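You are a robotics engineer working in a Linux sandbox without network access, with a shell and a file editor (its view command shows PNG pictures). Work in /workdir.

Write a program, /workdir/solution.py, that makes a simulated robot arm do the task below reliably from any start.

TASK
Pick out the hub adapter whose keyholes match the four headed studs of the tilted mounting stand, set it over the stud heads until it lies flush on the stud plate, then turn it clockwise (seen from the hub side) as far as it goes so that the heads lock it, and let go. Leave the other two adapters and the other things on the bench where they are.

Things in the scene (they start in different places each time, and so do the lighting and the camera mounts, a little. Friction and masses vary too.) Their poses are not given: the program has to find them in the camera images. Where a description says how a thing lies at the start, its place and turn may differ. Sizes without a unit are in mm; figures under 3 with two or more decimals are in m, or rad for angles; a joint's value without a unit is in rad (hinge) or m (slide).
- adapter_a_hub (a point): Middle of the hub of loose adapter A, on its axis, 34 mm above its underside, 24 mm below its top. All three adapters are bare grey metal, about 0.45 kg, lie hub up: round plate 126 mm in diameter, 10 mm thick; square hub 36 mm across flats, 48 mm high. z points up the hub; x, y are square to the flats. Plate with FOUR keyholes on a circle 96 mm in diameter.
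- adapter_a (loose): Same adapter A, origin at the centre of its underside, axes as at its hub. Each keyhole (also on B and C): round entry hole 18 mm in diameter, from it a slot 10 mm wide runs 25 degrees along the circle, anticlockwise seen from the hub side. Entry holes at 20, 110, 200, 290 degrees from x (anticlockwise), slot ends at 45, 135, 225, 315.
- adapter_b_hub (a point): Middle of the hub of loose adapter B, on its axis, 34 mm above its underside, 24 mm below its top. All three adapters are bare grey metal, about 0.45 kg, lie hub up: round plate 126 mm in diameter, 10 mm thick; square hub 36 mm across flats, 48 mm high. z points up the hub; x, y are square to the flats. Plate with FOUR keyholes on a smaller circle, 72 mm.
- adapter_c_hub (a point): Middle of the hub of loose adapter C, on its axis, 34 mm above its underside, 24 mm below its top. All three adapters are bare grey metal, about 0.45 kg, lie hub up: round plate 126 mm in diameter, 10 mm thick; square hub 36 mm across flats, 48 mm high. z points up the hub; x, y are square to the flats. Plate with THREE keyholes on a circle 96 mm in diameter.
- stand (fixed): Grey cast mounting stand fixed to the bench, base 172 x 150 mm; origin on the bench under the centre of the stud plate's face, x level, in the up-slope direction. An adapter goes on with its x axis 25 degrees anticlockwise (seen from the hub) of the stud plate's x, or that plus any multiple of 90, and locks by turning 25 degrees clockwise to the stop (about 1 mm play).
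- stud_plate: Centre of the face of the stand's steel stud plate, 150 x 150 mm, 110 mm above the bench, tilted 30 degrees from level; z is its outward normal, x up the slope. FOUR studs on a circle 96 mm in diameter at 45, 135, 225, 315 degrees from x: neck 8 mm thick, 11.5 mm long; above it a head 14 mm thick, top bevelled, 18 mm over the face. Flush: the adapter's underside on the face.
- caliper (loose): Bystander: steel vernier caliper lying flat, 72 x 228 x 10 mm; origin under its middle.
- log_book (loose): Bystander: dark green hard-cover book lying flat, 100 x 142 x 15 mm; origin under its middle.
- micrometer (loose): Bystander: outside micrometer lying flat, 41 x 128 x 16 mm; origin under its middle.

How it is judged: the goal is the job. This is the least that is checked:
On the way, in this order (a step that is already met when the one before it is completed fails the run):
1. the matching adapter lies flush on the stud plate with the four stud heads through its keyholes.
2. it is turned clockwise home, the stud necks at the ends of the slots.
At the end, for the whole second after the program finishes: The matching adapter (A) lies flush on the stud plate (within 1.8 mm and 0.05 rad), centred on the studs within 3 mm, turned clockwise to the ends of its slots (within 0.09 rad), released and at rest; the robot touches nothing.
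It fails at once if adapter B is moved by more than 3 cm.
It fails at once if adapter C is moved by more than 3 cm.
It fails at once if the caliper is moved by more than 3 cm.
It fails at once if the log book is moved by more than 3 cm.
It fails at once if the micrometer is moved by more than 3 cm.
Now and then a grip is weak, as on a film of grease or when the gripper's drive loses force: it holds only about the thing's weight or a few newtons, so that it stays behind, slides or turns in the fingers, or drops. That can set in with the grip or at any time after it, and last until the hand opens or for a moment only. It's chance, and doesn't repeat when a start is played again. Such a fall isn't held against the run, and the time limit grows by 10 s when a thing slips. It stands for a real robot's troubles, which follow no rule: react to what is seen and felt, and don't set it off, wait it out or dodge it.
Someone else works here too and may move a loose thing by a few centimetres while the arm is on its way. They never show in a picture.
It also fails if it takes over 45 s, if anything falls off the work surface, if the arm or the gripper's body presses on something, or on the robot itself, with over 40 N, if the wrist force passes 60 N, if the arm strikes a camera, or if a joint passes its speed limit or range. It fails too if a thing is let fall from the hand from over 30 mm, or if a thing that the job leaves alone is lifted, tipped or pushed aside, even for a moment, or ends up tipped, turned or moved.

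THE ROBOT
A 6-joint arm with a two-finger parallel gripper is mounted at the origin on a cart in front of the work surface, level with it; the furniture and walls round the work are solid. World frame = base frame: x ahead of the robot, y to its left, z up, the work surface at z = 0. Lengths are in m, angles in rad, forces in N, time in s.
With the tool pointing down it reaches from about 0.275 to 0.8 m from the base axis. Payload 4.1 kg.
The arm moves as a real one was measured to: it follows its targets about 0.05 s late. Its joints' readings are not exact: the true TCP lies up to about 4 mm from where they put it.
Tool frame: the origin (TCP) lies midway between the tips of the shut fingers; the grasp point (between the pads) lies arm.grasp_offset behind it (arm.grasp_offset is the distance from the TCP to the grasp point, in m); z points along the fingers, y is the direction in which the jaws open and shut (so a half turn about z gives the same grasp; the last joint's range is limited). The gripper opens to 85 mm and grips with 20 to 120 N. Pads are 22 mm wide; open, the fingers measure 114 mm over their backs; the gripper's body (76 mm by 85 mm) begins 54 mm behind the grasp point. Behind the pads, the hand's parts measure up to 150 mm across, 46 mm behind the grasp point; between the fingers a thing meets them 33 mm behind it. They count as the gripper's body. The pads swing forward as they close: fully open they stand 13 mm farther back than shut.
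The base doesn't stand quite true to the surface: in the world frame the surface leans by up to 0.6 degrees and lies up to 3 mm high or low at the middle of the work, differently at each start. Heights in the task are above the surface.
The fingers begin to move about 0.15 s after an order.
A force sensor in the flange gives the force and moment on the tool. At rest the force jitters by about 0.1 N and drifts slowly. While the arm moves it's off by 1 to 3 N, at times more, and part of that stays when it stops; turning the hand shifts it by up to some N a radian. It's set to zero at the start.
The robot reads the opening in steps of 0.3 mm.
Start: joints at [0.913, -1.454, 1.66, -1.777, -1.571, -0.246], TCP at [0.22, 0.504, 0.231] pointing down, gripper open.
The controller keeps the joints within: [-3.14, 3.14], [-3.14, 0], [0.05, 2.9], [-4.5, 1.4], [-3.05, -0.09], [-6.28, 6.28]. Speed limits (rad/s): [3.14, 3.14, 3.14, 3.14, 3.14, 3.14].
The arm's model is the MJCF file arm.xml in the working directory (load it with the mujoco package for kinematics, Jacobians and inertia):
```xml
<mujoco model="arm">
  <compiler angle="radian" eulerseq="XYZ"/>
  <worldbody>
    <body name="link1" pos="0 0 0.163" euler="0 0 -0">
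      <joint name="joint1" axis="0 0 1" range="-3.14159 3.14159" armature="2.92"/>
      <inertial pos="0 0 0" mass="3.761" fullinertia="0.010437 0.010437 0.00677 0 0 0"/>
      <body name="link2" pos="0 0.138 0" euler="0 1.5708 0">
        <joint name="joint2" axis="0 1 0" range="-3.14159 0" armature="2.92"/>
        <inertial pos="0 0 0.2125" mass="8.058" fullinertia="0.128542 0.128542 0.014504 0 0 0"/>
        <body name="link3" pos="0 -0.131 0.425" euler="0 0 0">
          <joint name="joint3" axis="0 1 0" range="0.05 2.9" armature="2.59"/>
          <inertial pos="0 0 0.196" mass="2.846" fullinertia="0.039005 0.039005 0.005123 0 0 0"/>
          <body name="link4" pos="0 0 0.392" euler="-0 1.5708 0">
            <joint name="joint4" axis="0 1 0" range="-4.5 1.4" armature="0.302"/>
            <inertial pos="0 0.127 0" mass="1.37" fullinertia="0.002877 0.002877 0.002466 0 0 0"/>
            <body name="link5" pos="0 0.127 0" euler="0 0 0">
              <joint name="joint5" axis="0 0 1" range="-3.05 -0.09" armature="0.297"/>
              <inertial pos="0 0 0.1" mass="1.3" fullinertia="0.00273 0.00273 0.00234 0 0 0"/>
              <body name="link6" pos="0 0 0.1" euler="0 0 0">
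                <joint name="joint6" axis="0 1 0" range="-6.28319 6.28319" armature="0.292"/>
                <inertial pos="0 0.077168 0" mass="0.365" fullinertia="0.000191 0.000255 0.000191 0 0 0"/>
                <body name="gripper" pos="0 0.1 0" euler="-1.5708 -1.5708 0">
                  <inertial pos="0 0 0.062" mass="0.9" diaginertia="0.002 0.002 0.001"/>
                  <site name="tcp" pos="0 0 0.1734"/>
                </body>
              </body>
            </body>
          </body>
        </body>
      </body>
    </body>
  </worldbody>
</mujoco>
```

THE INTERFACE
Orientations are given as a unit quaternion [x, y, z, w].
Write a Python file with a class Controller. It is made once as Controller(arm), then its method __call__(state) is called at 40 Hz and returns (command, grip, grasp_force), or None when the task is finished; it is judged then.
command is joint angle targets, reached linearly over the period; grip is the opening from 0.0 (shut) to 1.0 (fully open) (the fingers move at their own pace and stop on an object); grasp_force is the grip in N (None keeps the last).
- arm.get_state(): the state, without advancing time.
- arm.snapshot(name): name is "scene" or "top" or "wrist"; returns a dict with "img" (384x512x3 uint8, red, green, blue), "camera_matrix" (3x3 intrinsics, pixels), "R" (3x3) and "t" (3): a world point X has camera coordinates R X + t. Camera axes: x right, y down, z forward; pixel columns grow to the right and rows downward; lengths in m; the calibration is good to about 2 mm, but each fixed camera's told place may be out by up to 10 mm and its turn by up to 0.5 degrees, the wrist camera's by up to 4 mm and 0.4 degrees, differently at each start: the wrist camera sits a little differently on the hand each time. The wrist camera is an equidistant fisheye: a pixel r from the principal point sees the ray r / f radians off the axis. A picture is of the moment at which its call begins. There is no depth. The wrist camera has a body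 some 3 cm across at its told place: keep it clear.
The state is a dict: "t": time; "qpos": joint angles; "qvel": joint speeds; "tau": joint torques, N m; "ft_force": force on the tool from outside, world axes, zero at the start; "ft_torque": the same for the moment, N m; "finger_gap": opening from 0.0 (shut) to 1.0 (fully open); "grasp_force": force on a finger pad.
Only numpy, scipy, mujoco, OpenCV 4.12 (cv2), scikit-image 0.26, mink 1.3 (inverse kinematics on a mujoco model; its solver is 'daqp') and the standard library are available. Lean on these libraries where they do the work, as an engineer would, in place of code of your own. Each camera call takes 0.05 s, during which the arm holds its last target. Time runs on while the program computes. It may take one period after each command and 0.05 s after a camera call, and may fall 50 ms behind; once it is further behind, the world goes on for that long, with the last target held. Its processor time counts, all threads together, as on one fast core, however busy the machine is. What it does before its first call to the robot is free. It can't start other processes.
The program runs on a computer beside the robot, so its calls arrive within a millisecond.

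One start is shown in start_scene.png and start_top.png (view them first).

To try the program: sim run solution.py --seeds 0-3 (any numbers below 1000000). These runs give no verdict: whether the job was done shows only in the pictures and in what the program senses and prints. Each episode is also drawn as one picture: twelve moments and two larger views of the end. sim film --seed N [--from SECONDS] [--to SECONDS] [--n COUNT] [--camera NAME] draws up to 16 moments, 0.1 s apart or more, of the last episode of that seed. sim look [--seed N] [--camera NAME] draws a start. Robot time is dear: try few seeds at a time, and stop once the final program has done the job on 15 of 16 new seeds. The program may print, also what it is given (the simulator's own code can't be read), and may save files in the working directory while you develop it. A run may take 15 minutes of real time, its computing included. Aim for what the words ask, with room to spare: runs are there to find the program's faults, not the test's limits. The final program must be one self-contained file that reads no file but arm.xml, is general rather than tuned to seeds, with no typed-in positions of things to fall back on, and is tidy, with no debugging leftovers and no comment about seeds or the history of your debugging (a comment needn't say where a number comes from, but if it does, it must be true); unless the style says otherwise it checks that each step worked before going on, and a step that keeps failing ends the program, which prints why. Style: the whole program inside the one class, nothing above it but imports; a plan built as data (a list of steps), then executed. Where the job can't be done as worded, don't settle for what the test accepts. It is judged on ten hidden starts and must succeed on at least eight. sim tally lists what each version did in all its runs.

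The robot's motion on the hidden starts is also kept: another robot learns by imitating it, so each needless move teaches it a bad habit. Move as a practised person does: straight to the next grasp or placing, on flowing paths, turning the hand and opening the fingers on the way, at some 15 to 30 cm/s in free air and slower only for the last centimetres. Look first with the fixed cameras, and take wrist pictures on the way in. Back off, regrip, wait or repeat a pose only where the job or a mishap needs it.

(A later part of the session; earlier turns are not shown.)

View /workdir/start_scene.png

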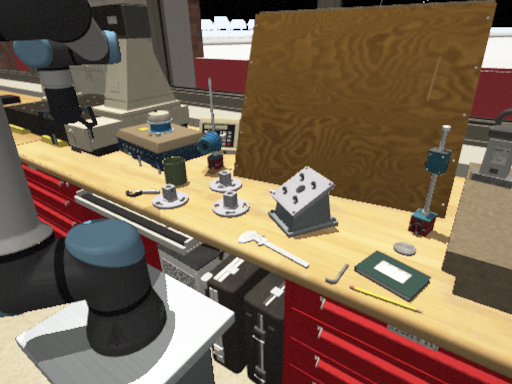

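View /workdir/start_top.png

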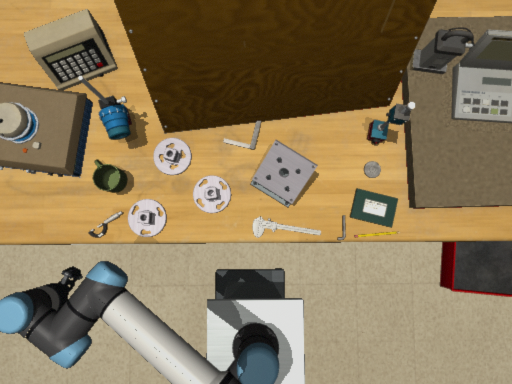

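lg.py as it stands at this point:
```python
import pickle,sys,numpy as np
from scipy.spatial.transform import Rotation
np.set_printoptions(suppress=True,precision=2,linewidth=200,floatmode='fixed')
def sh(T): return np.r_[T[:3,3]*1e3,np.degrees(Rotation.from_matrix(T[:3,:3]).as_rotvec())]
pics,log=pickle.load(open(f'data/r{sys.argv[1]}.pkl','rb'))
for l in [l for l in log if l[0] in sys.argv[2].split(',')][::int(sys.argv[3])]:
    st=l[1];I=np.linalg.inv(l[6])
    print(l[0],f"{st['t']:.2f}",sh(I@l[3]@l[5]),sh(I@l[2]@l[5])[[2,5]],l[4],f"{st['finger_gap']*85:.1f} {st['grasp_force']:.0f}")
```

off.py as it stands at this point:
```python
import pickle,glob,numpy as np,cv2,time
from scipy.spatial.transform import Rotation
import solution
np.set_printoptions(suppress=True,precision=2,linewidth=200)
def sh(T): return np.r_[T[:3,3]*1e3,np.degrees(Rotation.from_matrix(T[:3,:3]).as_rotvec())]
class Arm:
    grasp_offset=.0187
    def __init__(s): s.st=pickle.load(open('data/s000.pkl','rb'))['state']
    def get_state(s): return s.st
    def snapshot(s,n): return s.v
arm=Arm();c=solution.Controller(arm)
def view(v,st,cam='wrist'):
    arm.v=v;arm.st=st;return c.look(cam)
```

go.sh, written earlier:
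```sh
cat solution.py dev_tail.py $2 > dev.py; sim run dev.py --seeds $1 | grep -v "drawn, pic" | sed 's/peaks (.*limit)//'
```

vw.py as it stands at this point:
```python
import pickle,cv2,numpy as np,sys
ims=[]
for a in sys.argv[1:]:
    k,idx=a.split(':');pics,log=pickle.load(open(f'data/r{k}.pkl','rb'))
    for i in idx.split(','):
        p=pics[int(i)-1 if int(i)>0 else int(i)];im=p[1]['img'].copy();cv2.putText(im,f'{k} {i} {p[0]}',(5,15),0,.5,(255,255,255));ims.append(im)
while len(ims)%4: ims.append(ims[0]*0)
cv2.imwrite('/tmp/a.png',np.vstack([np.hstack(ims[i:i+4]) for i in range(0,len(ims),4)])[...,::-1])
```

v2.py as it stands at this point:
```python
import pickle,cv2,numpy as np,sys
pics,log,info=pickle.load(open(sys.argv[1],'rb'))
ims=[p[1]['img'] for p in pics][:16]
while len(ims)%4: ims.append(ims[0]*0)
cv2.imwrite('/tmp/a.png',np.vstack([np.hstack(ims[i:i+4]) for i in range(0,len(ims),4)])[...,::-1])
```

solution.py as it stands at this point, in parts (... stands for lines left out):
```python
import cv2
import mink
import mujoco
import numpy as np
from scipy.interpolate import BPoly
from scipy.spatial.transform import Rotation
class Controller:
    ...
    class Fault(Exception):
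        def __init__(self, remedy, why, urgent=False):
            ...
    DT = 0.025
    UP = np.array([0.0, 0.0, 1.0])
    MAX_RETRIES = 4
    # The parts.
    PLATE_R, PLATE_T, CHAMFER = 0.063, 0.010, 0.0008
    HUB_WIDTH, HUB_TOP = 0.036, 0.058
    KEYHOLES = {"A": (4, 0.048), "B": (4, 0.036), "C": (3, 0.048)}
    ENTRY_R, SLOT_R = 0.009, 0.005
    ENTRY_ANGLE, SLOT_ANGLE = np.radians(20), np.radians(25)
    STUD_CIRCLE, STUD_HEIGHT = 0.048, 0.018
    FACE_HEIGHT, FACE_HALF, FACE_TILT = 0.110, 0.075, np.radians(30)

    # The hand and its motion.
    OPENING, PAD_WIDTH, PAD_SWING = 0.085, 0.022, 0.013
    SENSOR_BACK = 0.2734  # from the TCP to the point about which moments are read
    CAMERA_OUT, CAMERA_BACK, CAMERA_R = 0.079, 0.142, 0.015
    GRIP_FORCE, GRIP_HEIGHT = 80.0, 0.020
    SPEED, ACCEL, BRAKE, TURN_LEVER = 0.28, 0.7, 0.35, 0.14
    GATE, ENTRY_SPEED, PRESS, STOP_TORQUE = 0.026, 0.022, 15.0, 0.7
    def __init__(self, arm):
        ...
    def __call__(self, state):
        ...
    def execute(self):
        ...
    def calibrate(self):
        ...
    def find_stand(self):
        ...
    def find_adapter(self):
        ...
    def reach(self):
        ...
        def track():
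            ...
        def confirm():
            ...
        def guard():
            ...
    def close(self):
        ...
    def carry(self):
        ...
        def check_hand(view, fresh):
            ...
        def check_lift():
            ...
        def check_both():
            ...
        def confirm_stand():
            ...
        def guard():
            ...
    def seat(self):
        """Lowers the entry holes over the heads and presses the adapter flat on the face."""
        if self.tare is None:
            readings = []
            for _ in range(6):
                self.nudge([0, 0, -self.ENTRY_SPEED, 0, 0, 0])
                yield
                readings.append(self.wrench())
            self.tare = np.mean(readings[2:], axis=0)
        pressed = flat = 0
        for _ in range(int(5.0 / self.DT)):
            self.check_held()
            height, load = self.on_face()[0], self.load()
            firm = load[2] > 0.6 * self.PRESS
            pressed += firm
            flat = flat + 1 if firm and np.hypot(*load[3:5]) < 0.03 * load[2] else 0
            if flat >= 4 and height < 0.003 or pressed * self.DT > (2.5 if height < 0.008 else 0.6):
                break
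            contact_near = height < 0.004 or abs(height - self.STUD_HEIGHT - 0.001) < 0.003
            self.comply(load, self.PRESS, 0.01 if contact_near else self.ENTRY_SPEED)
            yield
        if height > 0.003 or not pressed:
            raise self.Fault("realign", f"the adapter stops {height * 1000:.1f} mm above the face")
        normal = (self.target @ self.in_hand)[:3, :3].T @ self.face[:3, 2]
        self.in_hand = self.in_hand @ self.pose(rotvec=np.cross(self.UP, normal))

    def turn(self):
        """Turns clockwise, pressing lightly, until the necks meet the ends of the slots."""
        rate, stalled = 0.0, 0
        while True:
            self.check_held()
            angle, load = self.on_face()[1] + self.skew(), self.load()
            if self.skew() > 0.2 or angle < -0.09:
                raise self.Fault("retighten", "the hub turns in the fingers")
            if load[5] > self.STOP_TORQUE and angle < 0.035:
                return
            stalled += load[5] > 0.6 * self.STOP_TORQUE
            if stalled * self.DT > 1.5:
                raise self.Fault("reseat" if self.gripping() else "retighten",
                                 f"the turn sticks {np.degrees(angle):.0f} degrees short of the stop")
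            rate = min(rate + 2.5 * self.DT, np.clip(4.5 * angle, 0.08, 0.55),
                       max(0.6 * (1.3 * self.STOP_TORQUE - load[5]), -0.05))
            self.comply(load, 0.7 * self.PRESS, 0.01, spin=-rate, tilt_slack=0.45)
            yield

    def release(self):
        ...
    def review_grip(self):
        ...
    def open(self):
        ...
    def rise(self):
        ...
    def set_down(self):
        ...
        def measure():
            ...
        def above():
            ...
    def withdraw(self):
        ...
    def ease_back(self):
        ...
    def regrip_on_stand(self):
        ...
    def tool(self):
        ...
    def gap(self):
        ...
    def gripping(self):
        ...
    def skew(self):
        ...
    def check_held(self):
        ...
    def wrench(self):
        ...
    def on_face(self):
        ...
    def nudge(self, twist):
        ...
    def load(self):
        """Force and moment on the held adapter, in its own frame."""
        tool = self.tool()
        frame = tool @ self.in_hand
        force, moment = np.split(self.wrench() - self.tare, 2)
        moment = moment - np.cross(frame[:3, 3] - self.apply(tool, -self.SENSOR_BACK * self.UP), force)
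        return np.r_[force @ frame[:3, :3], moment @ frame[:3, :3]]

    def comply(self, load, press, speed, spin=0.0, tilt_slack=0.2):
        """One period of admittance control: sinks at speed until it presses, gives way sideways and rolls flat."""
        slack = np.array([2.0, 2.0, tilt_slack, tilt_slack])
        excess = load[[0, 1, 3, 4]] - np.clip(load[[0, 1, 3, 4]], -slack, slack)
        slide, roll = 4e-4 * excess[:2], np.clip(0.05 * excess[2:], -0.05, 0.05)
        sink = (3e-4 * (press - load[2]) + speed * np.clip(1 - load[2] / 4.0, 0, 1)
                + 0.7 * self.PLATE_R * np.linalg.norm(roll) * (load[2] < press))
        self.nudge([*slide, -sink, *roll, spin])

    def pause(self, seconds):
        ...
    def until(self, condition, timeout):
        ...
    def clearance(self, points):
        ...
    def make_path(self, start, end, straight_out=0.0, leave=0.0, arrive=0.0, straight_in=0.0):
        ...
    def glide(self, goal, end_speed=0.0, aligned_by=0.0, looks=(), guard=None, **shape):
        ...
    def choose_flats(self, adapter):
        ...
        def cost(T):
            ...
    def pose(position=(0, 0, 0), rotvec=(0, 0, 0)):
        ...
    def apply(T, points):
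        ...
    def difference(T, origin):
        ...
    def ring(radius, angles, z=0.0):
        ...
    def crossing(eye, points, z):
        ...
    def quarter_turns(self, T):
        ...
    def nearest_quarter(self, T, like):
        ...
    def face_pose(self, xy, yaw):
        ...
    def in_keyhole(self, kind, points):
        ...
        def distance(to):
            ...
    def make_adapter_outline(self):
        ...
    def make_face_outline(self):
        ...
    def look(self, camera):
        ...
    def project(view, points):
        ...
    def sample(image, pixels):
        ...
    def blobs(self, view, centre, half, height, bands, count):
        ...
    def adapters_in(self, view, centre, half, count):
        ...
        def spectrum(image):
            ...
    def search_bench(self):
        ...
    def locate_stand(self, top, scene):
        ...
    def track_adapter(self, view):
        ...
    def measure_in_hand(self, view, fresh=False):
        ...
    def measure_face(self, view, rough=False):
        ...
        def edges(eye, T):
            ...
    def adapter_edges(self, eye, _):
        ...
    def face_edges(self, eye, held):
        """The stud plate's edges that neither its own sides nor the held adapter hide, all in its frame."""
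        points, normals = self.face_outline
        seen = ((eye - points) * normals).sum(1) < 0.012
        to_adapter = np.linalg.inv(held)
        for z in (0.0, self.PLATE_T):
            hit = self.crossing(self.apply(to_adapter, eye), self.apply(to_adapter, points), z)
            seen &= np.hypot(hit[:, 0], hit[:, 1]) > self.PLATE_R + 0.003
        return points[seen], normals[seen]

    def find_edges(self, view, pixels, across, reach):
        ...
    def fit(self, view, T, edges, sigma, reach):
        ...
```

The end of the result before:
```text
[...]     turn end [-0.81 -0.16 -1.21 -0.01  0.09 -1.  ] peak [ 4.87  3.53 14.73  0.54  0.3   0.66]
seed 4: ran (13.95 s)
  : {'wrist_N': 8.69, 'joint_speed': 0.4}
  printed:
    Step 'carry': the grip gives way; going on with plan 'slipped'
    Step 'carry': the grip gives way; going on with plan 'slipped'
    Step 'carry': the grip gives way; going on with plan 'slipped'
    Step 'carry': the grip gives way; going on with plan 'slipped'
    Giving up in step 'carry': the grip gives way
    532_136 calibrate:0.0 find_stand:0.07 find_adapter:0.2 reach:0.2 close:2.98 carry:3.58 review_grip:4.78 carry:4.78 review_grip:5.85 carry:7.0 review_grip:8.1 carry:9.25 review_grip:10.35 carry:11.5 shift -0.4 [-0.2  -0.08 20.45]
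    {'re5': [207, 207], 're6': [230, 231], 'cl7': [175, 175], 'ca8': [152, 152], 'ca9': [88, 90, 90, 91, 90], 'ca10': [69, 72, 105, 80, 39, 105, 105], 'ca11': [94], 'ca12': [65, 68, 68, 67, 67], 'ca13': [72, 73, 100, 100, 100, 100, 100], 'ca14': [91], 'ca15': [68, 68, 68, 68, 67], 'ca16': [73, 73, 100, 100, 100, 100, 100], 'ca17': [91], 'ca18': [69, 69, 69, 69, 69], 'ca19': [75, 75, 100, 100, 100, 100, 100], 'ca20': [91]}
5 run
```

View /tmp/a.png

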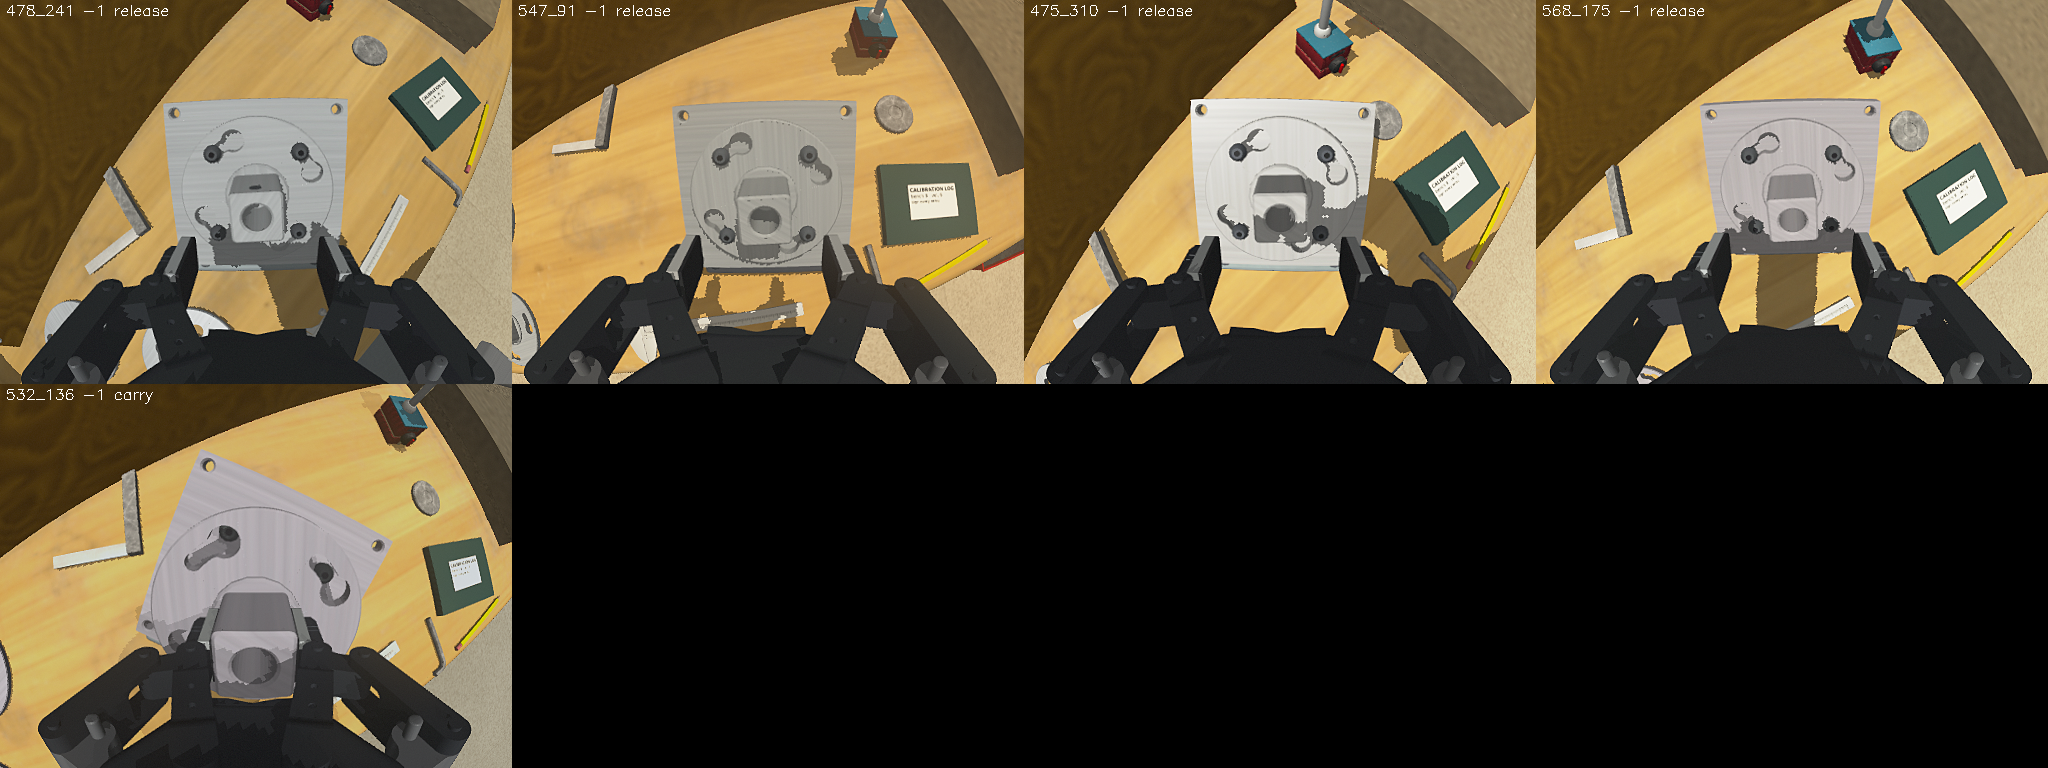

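```bash
cd /workdir; python lg.py 547_91 seat 3 | cut -c1-150|sed -n 18,32p; python lg.py 475_310 seat 3 | cut -c1-150|sed -n 18,28p; python - <<'E'
from off import *
pics,log=pickle.load(open('data/r568_175.pkl','rb'))
for i in(12,15,-1):
  p=pics[i];v=view(p[1],p[3]);held=p[2]@p[6];print(sh(p[6]),c.apply(np.linalg.inv(p[7]),v['eye']))
  for t in(0,.008,.012,.016):
    def edges(eye,T):
        P,N=c.face_outline;f=((eye-P)*N).sum(1)
        c.face_outline=(P-np.outer((f>0)*t,c.UP),N)
        e=eye.copy();Pp,Nn=c.face_outline
        seen=(f<.012)|(N[:,0]>.5);ta=np.linalg.inv(np.linalg.inv(T)@held)
        if i>0:
          for z in(0,.01):
            hit=c.crossing(c.apply(ta,eye),c.apply(ta,Pp),z);seen&=np.hypot(hit[:,0],hit[:,1])>.066
        c.face_outline=(P,N);return Pp[seen],Nn[seen]
    T,n=c.fit(v,p[7],edges,[.02,.02,.008,.007,.007,.06],10);print(i,t,sh(np.linalg.inv(pics[10][7])@T),n)
E
```

```text
seat 7.17 [-0.51  0.10  0.05  0.04  0.07 24.98] [-0.39 25.00] [-0.51  1.52  3.39 -0.24 -0.03 -0.01] 35.0 82
seat 7.25 [ 0.12 -0.18 -0.18 -0.06 -0.01 25.00] [-0.36 25.00] [-1.18  1.87 15.07 -0.47  0.07 -0.05] 35.0 84
seat 7.33 [ 0.14 -0.19 -0.18 -0.11 -0.02 25.00] [-0.46 25.00] [-0.41  0.74 11.39 -0.36  0.12 -0.03] 35.0 83
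seat 7.40 [ 0.15 -0.19 -0.23 -0.15 -0.04 25.01] [-0.53 25.00] [-1.21  2.05 14.80 -0.46  0.15 -0.06] 35.0 83
seat 7.47 [ 0.16 -0.18 -0.25 -0.21 -0.05 25.01] [-0.54 25.00] [-1.26  1.92 14.47 -0.47  0.12 -0.06] 35.0 83
seat 7.55 [ 0.16 -0.18 -0.29 -0.26 -0.06 25.01] [-0.61 25.00] [-1.39  1.97 14.59 -0.45  0.08 -0.06] 35.0 83
seat 7.62 [ 0.16 -0.18 -0.32 -0.32 -0.07 25.01] [-0.62 25.00] [-1.26  2.27 14.59 -0.55  0.16 -0.06] 35.0 83
seat 7.70 [ 0.16 -0.18 -0.36 -0.38 -0.09 25.01] [-0.68 25.00] [-1.08  1.76 14.66 -0.40  0.20 -0.06] 35.0 83
seat 7.78 [ 0.17 -0.18 -0.38 -0.43 -0.10 25.01] [-0.68 25.00] [-1.02  2.00 14.97 -0.46  0.22 -0.06] 35.0 83
seat 7.85 [ 0.17 -0.18 -0.41 -0.48 -0.11 25.01] [-0.72 25.00] [-1.06  2.03 15.01 -0.46  0.19 -0.06] 35.0 83
seat 7.92 [ 0.17 -0.17 -0.43 -0.53 -0.11 25.01] [-0.74 25.00] [-0.99  1.51 14.35 -0.35  0.17 -0.07] 35.0 83
seat 8.62 [ 0.00  0.23 -0.30  0.03 -0.01 25.01] [-0.17 25.00] [-2.57  5.63 32.68 -0.64 -0.11  0.28] 35.3 35
seat 8.70 [ 0.19  0.11 -0.08 -0.03 -0.04 25.01] [-0.50 25.00] [ 0.04  0.63  4.18  0.10 -0.04 -0.02] 35.0 81
seat 8.78 [ 0.30  0.07 -0.14 -0.06 -0.06 25.02] [-0.46 25.00] [-3.71  3.78 17.29  0.20 -0.20  0.01] 35.0 83
seat 7.30 [-0.32  0.07  0.53  0.02  0.02 25.01] [ 0.46 25.00] [-1.75 -0.25 11.35  0.12 -0.40 -0.01] 35.0 83
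seat 7.38 [-0.16  0.13  0.51  0.03 -0.05 25.01] [ 0.31 25.00] [-2.20 -0.22 10.45  0.06 -0.48  0.00] 35.0 83
seat 7.45 [-0.12  0.16  0.44  0.04 -0.11 25.01] [ 0.18 25.00] [-2.35 -0.25 11.30  0.07 -0.50 -0.01] 35.0 83
seat 7.53 [-0.07  0.18  0.38  0.06 -0.19 25.01] [ 0.06 25.00] [-2.14 -0.15 12.44  0.06 -0.43 -0.01] 35.0 83
seat 7.60 [-0.03  0.19  0.32  0.07 -0.26 25.01] [-0.04 25.00] [-2.62 -0.24 13.22  0.08 -0.56 -0.00] 35.0 83
seat 7.67 [-0.00  0.20  0.26  0.09 -0.34 25.01] [-0.14 25.00] [-2.52 -0.43 13.49  0.14 -0.51  0.01] 35.0 83
seat 7.75 [ 0.01  0.21  0.20  0.11 -0.42 25.01] [-0.22 25.00] [-2.99 -0.26 14.06  0.09 -0.63  0.00] 35.0 83
seat 7.83 [ 0.02  0.21  0.15  0.13 -0.50 25.01] [-0.29 25.00] [-3.04 -0.20 14.92  0.08 -0.60 -0.00] 35.0 83
seat 7.90 [ 0.04  0.22  0.13  0.15 -0.59 25.01] [-0.32 25.00] [-2.36 -0.30 14.32  0.13 -0.55  0.00] 35.0 83
seat 7.97 [ 0.07  0.23  0.11  0.16 -0.66 25.01] [-0.34 25.00] [-1.30 -0.25 15.22  0.13 -0.23  0.02] 35.0 83
seat 9.70 [ 0.23  0.27  0.25  0.04 -0.07 24.22] [-0.24 24.22] [ 0.01  0.94  7.18  0.19  0.22 -0.00] 38.9 70
[  -1.42   -0.86   33.54 -179.46   -0.19   10.33] [0.09 0.04 0.21]
12 0 [1.25 0.06 0.12 0.09 0.03 0.02] 78
12 0.008 [0.7  0.08 0.21 0.1  0.03 0.01] 77
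12 0.012 [0.43 0.09 0.28 0.1  0.03 0.02] 77
12 0.016 [0.14 0.1  0.18 0.1  0.03 0.01] 77
[  -1.51   -1.04   34.12 -179.18   -0.22   10.34] [0.09 0.04 0.21]
15 0 [ 1.22  0.1  -0.01  0.06  0.03  0.02] 91
15 0.008 [ 0.65  0.09 -0.03  0.02 -0.02  0.  ] 93
15 0.012 [ 0.34  0.1  -0.09  0.02 -0.01  0.01] 93
15 0.016 [ 0.04  0.11 -0.14  0.03 -0.01  0.01] 93
[  -1.51   -1.04   34.12 -178.96   -0.2    10.34] [ 0.11 -0.    0.24]
-1 0 [ 2.05 -0.34  1.04  0.02  0.95 -0.03] 168
-1 0.008 [ 1.04 -0.38  0.44  0.06  0.61  0.  ] 171
-1 0.012 [ 0.52 -0.39  0.14  0.08  0.41  0.01] 171
-1 0.016 [-0.04 -0.41 -0.16  0.1   0.2   0.02] 171
```

```bash
cd /workdir; python - <<'E'
s=open('solution.py').read()
def rep(a,b):
    global s
    assert s.count(a)==1,a
    s=s.replace(a,b)
def between(a,b,new):
    global s
    i=s.index(a);j=s.index(b,i);s=s[:i]+new+s[j:]
rep("FACE_HEIGHT, FACE_HALF, FACE_TILT = 0.110, 0.075, np.radians(30)","FACE_HEIGHT, FACE_HALF, FACE_T, FACE_TILT = 0.110, 0.075, 0.015, np.radians(30)")
rep('''        seen = ((eye - points) * normals).sum(1) < 0.012
''','''        facing = ((eye - points) * normals).sum(1)
        points = points - np.outer(self.FACE_T * (facing > 0), self.UP)
        seen = (facing < 0.012) | (normals[:, 0] > 0.5)
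''')
rep('''"""The stud plate's edges that neither its own sides nor the held adapter hide, all in its frame."""''','''"""The edges that outline the stud plate against the bench past the held adapter, all in its frame."""''')
rep('''            if flat >= 4 and height < 0.003 or pressed * self.DT > (2.5 if height < 0.008 else 0.6):
''','''            patience = 0.3 if height < 0.001 else 2.5 if height < 0.008 else 0.6
            if (flat >= 4 and height < 0.003) or pressed * self.DT > patience:
''')
rep("tilt_slack=0.2)","tilt_slack=0.15)");rep("np.clip(0.05 * excess[2:]","np.clip(0.06 * excess[2:]")
rep("        rate, stalled = 0.0, 0\n","        rate, stalled = 0.0, 0\n        doubt = 2 * self.skew()  # a hub that is askew from the outset may lead as well as lag\n")
rep("and angle < 0.035:","and angle < 0.035 + min(doubt, 0.12):")
open('solution.py','w').write(s)
E
cat > i4.py <<'E'

_D=Controller
class Controller(_D):
    """test only: pretends the grip is weak until the hand opens"""
    bad=True
    def gripping(s):
        if s.key=='532_136' and s.bad and 'carry' in s.t0 and s.state['t']>s.t0['carry']+1.3: return False
        return super().gripping()
    def open(s):
        s.bad=False
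        yield from super().open()
E
bash go.sh 4 i4.py; bash go.sh 13; python - <<'E'
import pickle,numpy as np,cv2
im=np.full((600,1500,3),255,'u1')
for r,k in enumerate(('532_136','535_208')):
    pics,log=pickle.load(open(f'data/r{k}.pkl','rb'))
    t=np.array([l[1]['t'] for l in log]);P=np.array([l[3][:3,3] for l in log]);v=np.linalg.norm(np.diff(P,axis=0),axis=1)/np.diff(t)
    q=np.array([abs(l[1]['qvel']).max() for l in log])
    for y in(0,.1,.2,.3): cv2.line(im,(0,int(290+300*r-y*800)),(1500,int(290+300*r-y*800)),(200,200,200))
    for tt,y,c in((t[1:],v*800,(255,0,0)),(t,P[:,2]*800,(0,150,0)),(t,q*100,(0,0,255))): cv2.polylines(im,[np.c_[tt*90,290+300*r-y].astype('i4')],False,c)
    for i in range(1,len(log)):
        if log[i][0]!=log[i-1][0]: cv2.putText(im,log[i][0][:6],(int(t[i]*90),20+300*r+12*(i%3)),0,.4,(0,0,0))
cv2.imwrite('/tmp/a.png',im)
E
```

View /tmp/a.png

```text
seed 4: ran (16.82 s, 0.05 s of it while the program computed)
  : {'wrist_N': 11.47, 'joint_speed': 0.43}
  printed:
    Step 'carry': the grip gives way; going on with plan 'slipped'
    Step 'review_grip': the grip needs renewing; going on with plan 'set down'
    The adapter is locked on the stand.
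    532_136 calibrate:0.0 find_stand:0.07 find_adapter:0.25 reach:0.25 close:3.02 carry:3.62 review_grip:5.12 set_down:5.12 open:8.3 reach:8.72 close:8.85 carry:9.45 seat:11.5 turn:12.97 release:14.47 shift -0.4 [ 0.05 -0.13 20.36]
    {'re5': [207, 206], 're6': [231, 231], 'cl7': [175, 175], 'ca8': [154, 154], 'se9': [51, 53, 53, 53, 51], 'se10': [153, 153], 'op11': [168, 168], 'cl12': [175, 175], 'ca13': [154, 154], 'ca14': [74, 77, 110, 85, 56, 110, 110], 'ca15': [92]}
    seat end [-0.22  0.1  -0.33 -0.02 -0.01 25.02] peak [ 2.43  0.74 15.1   0.4   0.31  0.05]
    turn end [-0.17 -0.27 -0.34 -0.23 -0.01 -0.86] peak [ 1.99  5.05 14.12  0.6   0.3   0.69]
1 run
seed 13: ran (13.35 s)
  : {'wrist_N': 14.53, 'joint_speed': 0.22}; upsets: ['adapter_a was moved 32 mm at 1.4 s']
  printed:
    Step 'carry': the grip gives way; going on with plan 'slipped'
    Step 'review_grip': the grip needs renewing; going on with plan 'set down'
    The adapter is locked on the stand.
    535_208 calibrate:0.0 find_stand:0.07 find_adapter:0.2 reach:0.2 close:2.9 carry:3.5 review_grip:3.9 set_down:3.9 open:4.58 reach:5.0 close:5.25 carry:5.85 seat:7.95 turn:9.53 release:11.0 shift 1.5 [-0.06 -0.09 20.41]
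    {'re5': [215, 215], 're6': [226, 224], 'cl7': [174, 173], 'ca8': [155, 154], 'se9': [156, 156], 'op10': [167, 168], 'cl11': [173, 173], 'ca12': [157, 156], 'ca13': [80, 79, 100, 100, 102, 99, 46], 'ca14': [94]}
    seat end [ 0.22  0.11 -0.49 -0.19 -0.19 25.01] peak [ 2.21  1.16 16.06  0.48  0.34  0.05]
    turn end [-0.48 -0.12 -0.43 -0.14  0.03 -0.78] peak [ 5.64  2.06 15.08  0.73  0.29  0.56]
1 run
```

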